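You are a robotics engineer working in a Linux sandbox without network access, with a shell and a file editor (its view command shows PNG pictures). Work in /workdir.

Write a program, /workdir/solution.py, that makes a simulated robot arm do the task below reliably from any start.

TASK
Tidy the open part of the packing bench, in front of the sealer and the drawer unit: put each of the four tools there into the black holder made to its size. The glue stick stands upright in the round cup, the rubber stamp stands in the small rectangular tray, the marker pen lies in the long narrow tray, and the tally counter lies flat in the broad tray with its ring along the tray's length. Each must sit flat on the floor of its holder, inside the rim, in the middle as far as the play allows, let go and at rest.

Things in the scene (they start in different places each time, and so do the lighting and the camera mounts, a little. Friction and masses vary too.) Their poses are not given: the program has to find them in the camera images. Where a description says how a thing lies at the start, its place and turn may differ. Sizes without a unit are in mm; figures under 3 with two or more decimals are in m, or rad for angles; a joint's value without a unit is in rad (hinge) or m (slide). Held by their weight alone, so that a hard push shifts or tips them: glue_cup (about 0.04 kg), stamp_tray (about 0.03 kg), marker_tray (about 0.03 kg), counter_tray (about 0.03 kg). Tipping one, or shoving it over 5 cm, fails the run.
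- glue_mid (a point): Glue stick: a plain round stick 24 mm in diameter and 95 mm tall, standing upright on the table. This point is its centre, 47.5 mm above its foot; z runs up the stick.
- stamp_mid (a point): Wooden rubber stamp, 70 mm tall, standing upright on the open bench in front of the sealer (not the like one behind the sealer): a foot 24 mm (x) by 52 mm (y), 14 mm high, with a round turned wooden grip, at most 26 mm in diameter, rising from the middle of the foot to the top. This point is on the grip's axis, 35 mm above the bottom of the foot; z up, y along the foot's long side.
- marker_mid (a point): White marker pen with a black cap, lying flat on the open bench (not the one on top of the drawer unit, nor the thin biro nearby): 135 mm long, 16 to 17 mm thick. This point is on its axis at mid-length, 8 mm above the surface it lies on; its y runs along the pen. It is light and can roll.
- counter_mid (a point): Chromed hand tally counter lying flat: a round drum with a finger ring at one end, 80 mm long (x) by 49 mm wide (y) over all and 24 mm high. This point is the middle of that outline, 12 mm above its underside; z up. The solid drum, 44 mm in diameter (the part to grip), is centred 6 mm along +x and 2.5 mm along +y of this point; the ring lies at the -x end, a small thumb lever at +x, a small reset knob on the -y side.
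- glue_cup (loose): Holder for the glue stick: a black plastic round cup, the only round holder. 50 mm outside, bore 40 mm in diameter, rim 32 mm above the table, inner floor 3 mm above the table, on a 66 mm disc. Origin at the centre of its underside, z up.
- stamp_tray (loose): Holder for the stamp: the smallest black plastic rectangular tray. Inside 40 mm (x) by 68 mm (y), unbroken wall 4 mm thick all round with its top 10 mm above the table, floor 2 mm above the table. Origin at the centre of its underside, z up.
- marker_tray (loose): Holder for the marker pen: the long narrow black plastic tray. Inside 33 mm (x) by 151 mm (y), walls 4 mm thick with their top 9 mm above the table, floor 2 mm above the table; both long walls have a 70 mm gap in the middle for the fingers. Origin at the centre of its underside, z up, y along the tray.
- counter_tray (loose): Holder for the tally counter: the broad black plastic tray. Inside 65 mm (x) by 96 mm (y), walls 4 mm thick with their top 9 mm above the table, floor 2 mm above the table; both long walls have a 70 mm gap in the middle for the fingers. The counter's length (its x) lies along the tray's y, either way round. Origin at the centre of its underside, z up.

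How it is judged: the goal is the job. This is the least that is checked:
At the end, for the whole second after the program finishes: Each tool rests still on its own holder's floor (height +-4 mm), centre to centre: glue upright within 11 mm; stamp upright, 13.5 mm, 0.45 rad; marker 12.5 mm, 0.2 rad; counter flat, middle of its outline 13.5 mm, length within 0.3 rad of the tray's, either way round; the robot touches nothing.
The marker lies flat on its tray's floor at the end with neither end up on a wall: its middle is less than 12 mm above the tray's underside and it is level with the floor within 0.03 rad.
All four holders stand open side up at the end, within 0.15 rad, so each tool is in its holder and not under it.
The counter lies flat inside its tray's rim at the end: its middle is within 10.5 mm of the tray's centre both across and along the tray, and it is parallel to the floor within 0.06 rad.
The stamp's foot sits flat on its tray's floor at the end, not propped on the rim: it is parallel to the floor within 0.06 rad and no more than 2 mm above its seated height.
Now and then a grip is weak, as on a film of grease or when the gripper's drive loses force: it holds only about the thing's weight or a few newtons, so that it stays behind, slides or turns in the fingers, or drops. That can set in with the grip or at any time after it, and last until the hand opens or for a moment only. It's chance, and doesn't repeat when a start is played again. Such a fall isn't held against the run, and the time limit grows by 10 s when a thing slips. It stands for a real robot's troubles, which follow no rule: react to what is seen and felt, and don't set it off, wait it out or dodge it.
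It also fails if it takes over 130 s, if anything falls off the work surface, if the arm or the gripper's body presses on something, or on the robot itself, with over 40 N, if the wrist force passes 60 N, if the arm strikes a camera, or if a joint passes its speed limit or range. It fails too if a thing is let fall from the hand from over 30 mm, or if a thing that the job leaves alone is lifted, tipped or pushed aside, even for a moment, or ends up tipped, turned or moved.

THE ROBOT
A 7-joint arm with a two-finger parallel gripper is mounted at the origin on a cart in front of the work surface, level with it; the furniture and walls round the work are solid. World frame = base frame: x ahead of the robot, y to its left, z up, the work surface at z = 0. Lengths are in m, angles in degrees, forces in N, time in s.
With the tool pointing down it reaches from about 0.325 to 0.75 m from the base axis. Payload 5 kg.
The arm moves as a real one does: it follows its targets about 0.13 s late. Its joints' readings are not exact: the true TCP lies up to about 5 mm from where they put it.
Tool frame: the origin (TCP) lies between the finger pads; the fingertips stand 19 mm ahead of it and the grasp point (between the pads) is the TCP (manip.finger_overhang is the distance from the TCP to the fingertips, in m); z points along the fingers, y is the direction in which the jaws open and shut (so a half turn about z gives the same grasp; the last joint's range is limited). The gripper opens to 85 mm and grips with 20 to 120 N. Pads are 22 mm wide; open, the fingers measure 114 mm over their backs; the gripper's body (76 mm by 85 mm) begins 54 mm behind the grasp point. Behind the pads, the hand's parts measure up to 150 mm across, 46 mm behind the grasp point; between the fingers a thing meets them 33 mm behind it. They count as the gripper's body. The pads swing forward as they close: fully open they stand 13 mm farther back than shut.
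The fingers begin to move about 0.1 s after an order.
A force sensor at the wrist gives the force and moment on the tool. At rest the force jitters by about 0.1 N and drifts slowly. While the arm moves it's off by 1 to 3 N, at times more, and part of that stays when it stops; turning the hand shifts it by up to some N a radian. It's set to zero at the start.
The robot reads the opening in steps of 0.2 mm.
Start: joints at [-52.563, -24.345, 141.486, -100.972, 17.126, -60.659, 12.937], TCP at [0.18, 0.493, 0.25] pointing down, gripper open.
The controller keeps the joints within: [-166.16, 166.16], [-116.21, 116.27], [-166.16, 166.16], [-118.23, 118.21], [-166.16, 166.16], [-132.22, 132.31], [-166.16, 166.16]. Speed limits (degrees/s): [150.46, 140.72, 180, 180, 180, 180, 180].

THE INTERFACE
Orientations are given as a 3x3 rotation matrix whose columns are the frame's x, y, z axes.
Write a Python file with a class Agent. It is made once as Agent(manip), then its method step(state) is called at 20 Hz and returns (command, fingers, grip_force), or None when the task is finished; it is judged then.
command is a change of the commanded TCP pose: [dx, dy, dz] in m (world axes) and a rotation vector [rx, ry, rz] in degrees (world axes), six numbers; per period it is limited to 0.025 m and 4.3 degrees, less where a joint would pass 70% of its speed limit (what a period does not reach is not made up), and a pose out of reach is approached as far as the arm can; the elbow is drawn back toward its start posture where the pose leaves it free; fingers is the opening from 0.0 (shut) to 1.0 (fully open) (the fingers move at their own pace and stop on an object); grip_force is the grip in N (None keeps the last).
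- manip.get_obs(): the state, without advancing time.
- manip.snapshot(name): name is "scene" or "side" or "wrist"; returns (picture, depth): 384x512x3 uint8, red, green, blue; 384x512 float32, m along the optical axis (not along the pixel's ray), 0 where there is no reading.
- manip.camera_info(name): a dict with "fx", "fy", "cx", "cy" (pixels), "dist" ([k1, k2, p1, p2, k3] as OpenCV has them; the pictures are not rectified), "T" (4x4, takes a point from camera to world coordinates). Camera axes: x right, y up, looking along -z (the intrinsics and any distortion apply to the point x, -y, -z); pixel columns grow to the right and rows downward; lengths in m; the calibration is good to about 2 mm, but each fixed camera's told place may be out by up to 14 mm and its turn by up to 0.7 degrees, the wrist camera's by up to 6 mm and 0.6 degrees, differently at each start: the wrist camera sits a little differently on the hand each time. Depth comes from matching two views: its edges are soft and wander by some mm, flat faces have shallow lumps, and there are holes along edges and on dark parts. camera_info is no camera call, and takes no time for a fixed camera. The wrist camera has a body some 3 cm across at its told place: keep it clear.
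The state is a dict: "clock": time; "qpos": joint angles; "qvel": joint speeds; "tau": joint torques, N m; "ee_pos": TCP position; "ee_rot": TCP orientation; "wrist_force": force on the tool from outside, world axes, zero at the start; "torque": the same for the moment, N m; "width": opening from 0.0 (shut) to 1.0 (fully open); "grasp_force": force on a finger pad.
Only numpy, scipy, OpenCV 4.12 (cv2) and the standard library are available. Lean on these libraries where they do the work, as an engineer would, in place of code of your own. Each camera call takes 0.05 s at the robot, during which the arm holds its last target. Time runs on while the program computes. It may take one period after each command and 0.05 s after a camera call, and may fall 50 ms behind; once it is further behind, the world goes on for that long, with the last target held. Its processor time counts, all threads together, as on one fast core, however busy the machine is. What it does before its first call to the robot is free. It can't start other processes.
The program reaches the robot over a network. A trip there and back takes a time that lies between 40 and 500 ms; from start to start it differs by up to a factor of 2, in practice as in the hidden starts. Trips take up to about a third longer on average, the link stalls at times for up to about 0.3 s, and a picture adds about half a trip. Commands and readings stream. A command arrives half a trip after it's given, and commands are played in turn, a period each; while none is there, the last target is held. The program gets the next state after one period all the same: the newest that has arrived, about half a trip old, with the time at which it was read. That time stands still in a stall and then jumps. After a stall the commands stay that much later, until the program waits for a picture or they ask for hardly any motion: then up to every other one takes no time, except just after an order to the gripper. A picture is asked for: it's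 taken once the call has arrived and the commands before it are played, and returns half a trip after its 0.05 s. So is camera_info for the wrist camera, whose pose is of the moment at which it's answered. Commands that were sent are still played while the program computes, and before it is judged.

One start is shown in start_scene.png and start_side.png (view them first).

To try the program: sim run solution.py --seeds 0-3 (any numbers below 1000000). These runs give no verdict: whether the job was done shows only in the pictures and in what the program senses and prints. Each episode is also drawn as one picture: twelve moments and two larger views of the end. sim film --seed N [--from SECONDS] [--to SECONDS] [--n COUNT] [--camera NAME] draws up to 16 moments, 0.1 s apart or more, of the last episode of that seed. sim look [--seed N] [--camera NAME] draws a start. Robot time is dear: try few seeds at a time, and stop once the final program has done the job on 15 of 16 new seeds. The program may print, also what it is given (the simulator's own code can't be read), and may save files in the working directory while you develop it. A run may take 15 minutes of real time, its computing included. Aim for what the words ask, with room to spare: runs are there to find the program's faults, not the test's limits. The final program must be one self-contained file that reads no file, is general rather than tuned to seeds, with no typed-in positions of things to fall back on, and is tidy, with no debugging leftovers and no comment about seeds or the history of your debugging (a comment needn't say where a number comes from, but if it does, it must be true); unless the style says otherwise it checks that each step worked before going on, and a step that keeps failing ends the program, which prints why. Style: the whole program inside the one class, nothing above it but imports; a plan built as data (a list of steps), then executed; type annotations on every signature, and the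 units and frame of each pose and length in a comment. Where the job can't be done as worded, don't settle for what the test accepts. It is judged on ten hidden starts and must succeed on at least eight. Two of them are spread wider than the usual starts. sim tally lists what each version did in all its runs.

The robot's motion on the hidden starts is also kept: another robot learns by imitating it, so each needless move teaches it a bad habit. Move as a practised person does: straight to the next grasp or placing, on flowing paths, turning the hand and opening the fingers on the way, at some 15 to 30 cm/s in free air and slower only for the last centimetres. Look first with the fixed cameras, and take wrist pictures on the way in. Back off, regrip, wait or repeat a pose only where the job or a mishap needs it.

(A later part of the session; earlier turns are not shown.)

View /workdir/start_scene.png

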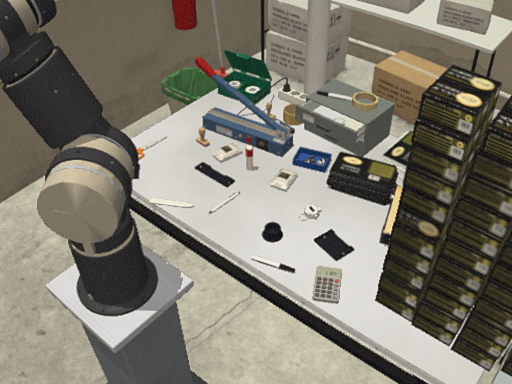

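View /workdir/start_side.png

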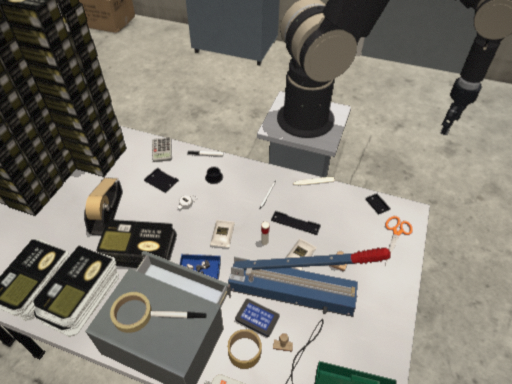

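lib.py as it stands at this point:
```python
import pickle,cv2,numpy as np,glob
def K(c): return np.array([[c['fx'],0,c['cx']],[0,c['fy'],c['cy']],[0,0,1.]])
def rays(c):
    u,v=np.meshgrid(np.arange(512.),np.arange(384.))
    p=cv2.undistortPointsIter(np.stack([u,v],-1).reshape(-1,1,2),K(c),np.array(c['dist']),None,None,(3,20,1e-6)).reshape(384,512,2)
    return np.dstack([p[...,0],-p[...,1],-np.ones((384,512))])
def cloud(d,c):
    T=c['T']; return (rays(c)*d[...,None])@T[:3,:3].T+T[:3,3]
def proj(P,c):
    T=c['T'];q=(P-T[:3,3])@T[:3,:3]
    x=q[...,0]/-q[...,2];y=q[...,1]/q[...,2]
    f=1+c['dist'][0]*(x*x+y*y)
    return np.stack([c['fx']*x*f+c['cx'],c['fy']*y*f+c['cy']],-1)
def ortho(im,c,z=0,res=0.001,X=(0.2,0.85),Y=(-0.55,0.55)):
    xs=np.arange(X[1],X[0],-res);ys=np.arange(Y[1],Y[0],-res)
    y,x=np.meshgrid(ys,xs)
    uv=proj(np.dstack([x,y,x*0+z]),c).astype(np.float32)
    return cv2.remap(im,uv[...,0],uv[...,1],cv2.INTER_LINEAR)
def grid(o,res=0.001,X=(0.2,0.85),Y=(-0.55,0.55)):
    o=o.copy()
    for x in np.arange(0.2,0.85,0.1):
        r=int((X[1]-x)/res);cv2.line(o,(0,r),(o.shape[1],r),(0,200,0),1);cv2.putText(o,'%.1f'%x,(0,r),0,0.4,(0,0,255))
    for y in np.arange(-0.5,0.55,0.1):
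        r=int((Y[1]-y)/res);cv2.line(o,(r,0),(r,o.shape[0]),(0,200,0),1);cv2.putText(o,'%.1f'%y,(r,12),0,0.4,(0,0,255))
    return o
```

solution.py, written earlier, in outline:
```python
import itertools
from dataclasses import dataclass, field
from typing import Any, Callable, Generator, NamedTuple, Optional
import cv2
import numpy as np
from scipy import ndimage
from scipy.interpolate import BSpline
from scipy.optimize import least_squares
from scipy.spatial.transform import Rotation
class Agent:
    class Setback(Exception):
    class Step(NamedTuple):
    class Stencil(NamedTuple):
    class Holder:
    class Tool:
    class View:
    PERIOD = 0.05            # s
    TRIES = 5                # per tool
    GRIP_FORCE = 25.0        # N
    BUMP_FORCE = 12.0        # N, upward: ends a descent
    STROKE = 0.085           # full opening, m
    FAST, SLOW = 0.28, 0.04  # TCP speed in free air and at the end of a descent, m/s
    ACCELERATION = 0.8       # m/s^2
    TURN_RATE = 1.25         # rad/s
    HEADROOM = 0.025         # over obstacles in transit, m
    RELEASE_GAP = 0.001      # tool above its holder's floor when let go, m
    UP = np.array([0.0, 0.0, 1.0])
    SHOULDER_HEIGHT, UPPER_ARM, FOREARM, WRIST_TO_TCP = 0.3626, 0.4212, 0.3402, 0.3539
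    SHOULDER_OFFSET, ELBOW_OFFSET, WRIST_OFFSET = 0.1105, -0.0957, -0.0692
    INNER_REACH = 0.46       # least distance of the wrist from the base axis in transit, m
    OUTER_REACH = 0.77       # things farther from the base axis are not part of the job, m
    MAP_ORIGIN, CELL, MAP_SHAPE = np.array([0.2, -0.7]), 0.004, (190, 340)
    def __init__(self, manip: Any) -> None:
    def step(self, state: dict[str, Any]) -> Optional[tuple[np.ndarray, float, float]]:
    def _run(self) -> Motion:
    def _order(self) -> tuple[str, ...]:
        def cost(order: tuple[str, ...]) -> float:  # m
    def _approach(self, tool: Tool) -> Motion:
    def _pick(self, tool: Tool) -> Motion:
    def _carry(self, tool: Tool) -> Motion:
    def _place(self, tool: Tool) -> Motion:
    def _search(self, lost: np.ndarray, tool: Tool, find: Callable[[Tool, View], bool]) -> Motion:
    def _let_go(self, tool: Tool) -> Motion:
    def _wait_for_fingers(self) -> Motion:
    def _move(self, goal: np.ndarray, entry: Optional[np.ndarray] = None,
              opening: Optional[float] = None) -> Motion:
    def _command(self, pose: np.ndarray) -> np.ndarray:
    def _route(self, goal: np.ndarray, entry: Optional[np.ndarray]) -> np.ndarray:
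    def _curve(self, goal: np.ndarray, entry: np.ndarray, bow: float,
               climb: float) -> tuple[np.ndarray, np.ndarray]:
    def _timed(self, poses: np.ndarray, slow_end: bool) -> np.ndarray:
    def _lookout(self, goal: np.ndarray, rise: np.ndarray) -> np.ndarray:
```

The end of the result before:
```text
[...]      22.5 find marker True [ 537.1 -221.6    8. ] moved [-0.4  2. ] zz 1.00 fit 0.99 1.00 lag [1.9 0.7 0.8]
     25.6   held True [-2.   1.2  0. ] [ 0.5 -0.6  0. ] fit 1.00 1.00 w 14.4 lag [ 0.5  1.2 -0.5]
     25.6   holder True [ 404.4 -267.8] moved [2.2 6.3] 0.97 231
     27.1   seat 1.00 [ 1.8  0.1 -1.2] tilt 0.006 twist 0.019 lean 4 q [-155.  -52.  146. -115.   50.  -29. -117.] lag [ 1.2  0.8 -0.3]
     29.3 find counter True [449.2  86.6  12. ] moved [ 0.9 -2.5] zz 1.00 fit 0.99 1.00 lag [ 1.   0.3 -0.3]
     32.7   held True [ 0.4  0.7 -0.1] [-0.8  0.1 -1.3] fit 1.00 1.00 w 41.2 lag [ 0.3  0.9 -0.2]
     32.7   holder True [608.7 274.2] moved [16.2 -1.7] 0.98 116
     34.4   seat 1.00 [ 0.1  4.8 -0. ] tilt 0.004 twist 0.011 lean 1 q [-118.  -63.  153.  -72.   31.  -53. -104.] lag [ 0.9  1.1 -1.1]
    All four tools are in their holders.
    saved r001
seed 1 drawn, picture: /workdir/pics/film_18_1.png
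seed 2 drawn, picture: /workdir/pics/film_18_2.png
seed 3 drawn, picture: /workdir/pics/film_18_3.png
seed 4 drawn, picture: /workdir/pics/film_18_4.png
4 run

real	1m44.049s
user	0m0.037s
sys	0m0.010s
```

```bash
cd /workdir; cat > rp.py <<'E'
import sys,time
from lib import *
from solution import Agent
np.set_printoptions(precision=1,suppress=True,linewidth=200)
class M:
    finger_overhang=.019
    def snapshot(s,n): return [p for p in s.d['pics'] if p[0]==n][0][1]
    def camera_info(s,n): return s.d['infos'][n]
m=M();a=Agent(m)
def load(k):
    m.d=d=pickle.load(open('runs/r%03d.pkl'%k,'rb'));a.bench_z=0;a.state=d['log'][0][0];a.target=a._measured_hand();a.rays={};a.relief=a.relief*0;a.load=None;a._survey();a._calibrate_wrist_camera();return d
def at(d,e):
    kind,n,i,tp,hp,held,bz,rel,tg=e;T=a.tools[n];T.pose=tp.copy();T.holder.pose=hp.copy();a.held=held.copy();a.bench_z=bz;a.relief=rel.copy();a.state=d['pics'][i][2];a.target=tg.copy()
    a.load=T if kind=='hand' else None
    return T,a._wrist_view(d['pics'][i][1])
E
cat > t_dark.py <<'E'
from rp import *
ims=[]
for k in (1,2,3,4):
    d=load(k);seen=set()
    for e in d['ev']:
        if e[0]!='hand' or e[1] in seen: continue
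        seen.add(e[1]);T,v=at(d,e);V=v.rgb.max(2);b=~a._grown(~v.sharp|(np.abs(v.points[...,2])>.0012),2)
        print(k,e[1],np.percentile(V[b],[1,3,10,50,90]))
        o=((v.rgb[:,:,::-1]/255.)**.7*255).astype(np.uint8);cs,_=cv2.findContours(np.uint8(v.dark),cv2.RETR_LIST,1);cv2.drawContours(o,cs,-1,(0,0,255));ims.append(o)
while len(ims)%4: ims.append(ims[0]*0)
cv2.imwrite('pics/o.png',np.vstack([np.hstack(ims[i:i+4]) for i in range(0,len(ims),4)]))
E
python3 t_dark.py
```

View /workdir/pics/o.png

```text
1 stamp [ 89.  90.  93. 152. 180.]
1 glue [ 81.  97. 102. 160. 167.]
1 marker [ 96.  99. 110. 159. 188.]
1 counter [105. 106. 107. 173. 197.]
2 stamp [ 99. 100. 102. 200. 221.]
2 glue [ 68.  69.  70. 155. 162.]
3 marker [ 87.  88.  89. 151. 155.]
3 counter [121. 123. 125. 217. 221.]
3 glue [ 95.  96.  97. 157. 164.]
3 stamp [ 87.  89. 144. 148. 156.]
4 glue [ 81.  81.  83. 149. 159.]
4 stamp [ 79.  79.  80. 153. 158.]
4 marker [ 79.  79.  81. 154. 161.]
4 counter [ 79.  80.  83. 162. 171.]
```

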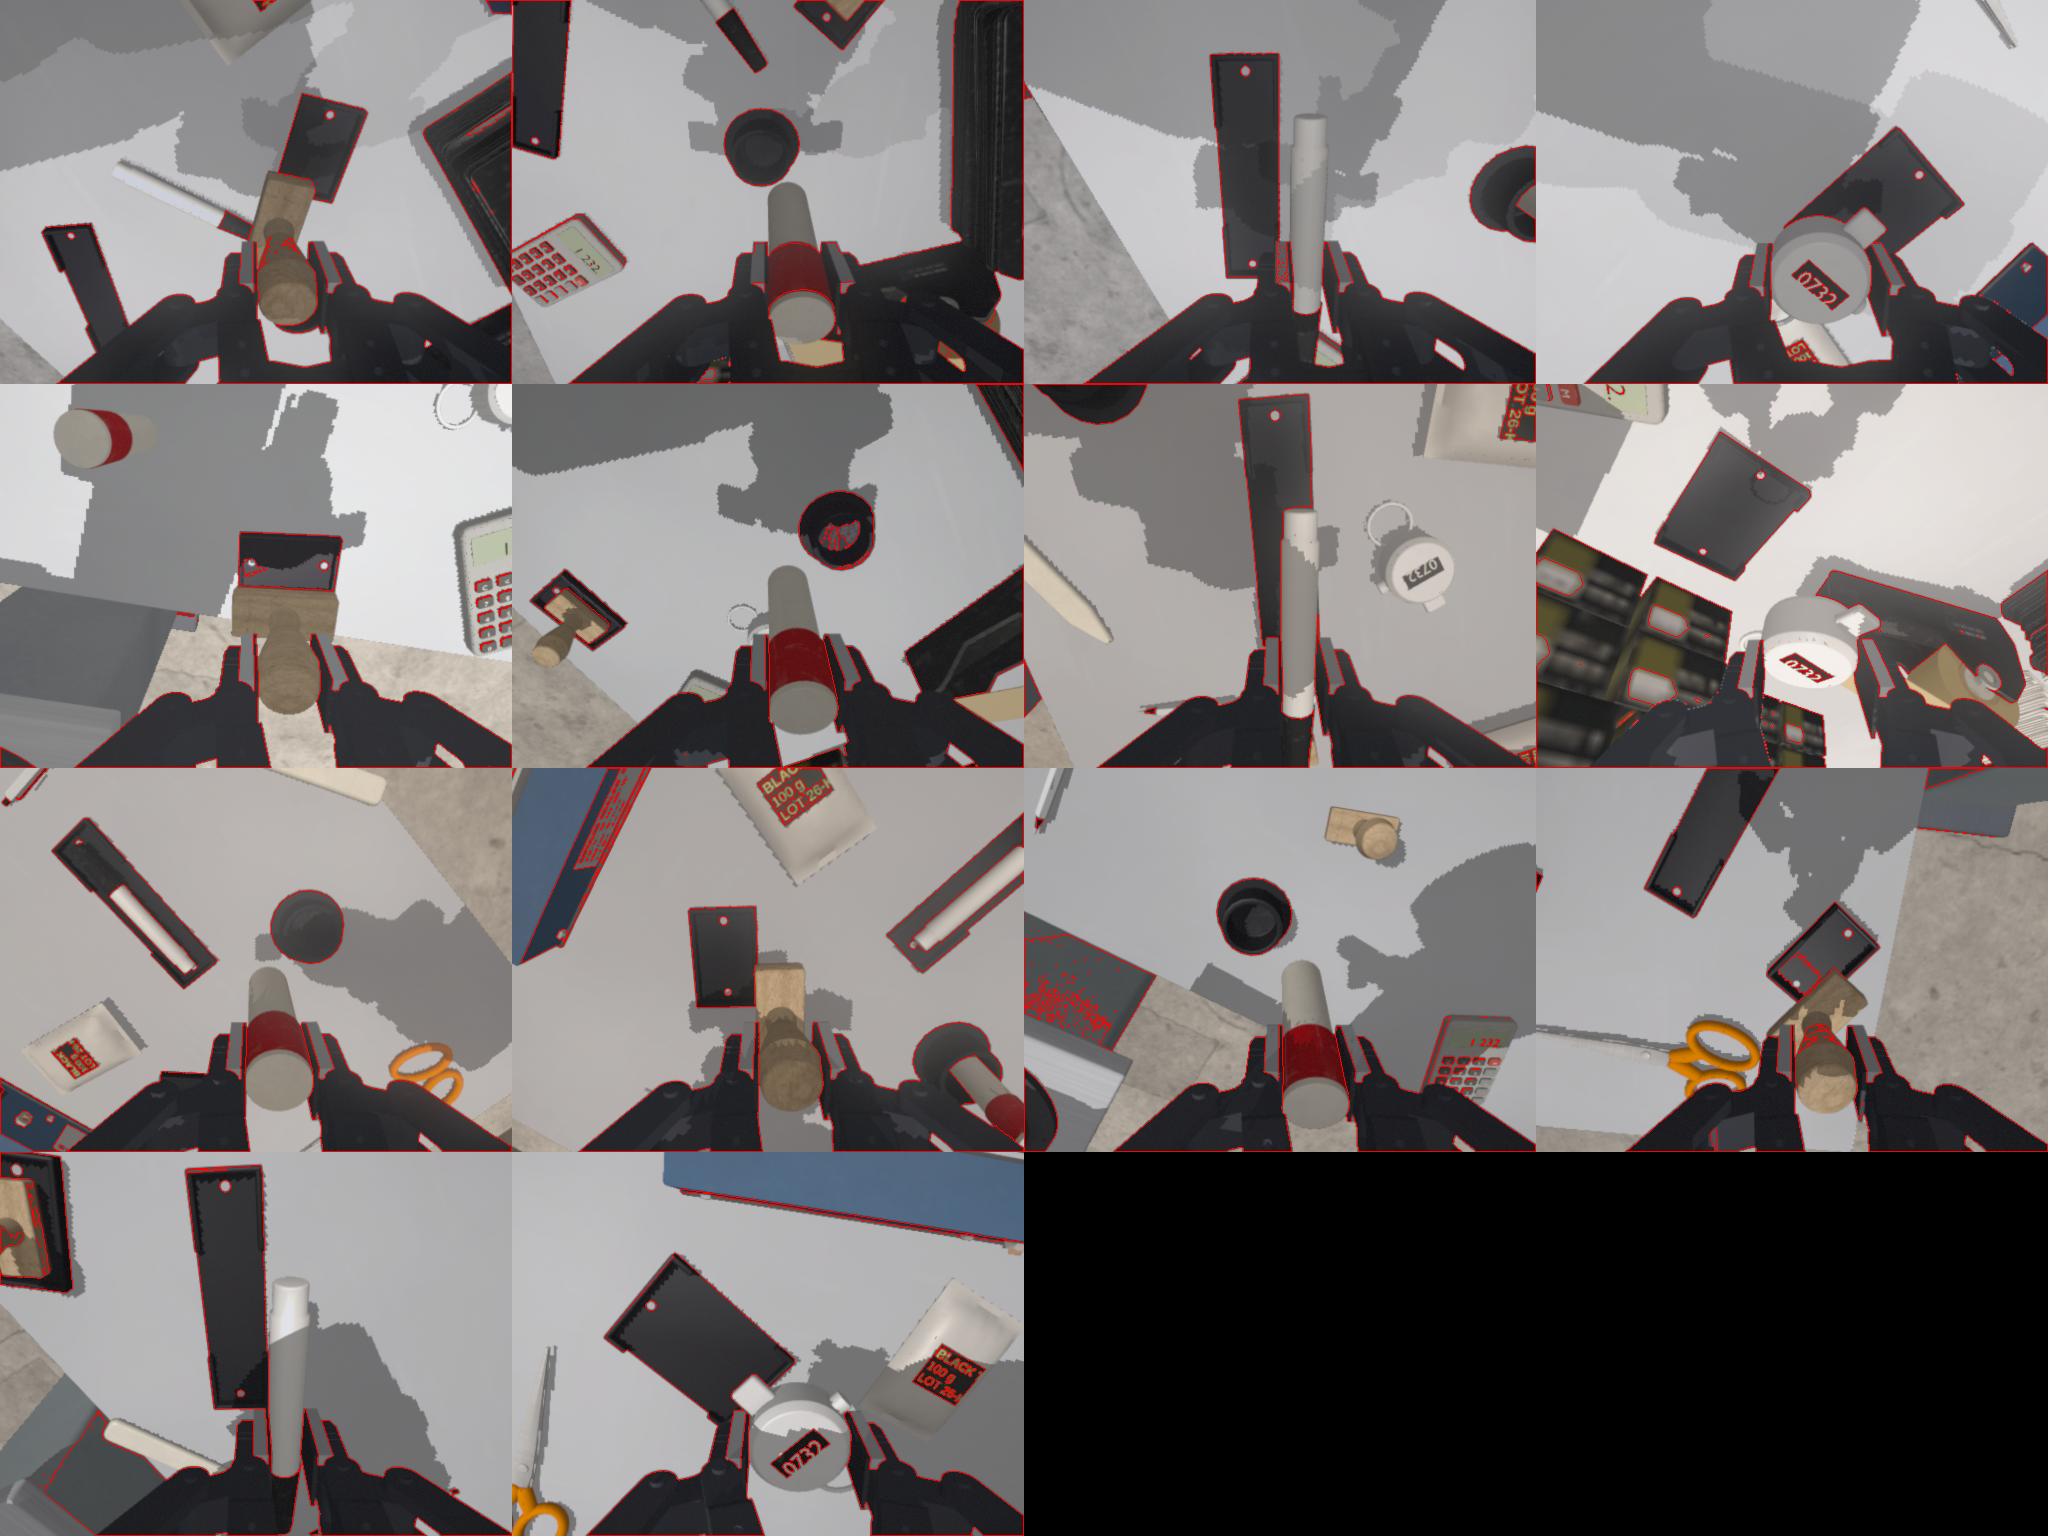

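```bash
cd /workdir; cat > t_hold.py <<'E'
from rp import *
ims=[]
for k in map(int,sys.argv[1:]):
    d=load(k);seen=set()
    for e in d['ev']:
        if e[0]!='hand' or e[1] in seen: continue
        seen.add(e[1]);T,v=at(d,e);a.last_holder=(0,0,np.zeros(3));ok=a._find_holder(T,v);f,n,pl=a.last_holder[:3]
        print(k,e[1],ok,'%.2f'%f,n,pl[:2]*1000,np.degrees(pl[2]).round(1))
        P=a._pose(cv2.Rodrigues(np.array([0,0,pl[2]]))[0],np.r_[pl[:2],0]);r,c=a._pixels(v,P[:3,3]).astype(int)
        S=3;o=cv2.resize(((v.rgb[:,:,::-1]/255.)**.6*255).astype(np.uint8),None,fx=S,fy=S)
        for z,hx,hy,rad in T.holder.outline:
            t=np.linspace(0,6.283,40);q=np.c_[rad*np.cos(t),rad*np.sin(t),t*0+z] if rad else np.array([[hx,hy,z],[-hx,hy,z],[-hx,-hy,z],[hx,-hy,z]])
            cv2.polylines(o,[((a._pixels(v,a._apply(P,q))[::-1].T+.5)*S).astype(int)],True,(0,255,0) if ok else (0,0,255))
        o=np.pad(o,((400,400),(400,400),(0,0)));r=np.clip(r,0,383);c=np.clip(c,0,511);ims.append(o[r*S+200:r*S+600,c*S+200:c*S+600])
while len(ims)%5: ims.append(ims[0]*0)
cv2.imwrite('pics/o.png',np.vstack([np.hstack(ims[i:i+5]) for i in range(0,len(ims),5)]))
E
python3 t_hold.py 1 2 3 4
```

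View /workdir/pics/o.png

```text
1 stamp True 0.97 113 [ 642.1 -219.9] 140.3
1 glue True 0.80 76 [ 577.6 -342.8] -0.0
1 marker True 0.97 231 [ 404.4 -267.8] 161.0
1 counter True 0.98 116 [608.7 274.2] -1.4
2 stamp True 1.00 94 [ 349.4 -292.2] 7.2
2 glue False 0.56 61 [ 598.  -340.8] 0.0
3 marker True 1.00 201 [500.1 107.5] 174.7
3 counter False 0.65 123 [ 502.4 -508.5] 2.8
3 glue False 0.66 68 [408.8 224.8] -0.0
3 stamp True 0.92 121 [607.3 274.5] 41.0
4 glue False 0.70 74 [ 391.7 -193.6] -0.0
4 stamp False 0.64 83 [348.3 326.5] 142.2
4 marker True 0.94 217 [429.3 223.1] 153.1
4 counter True 0.95 163 [613.9 312.2] 150.4
```

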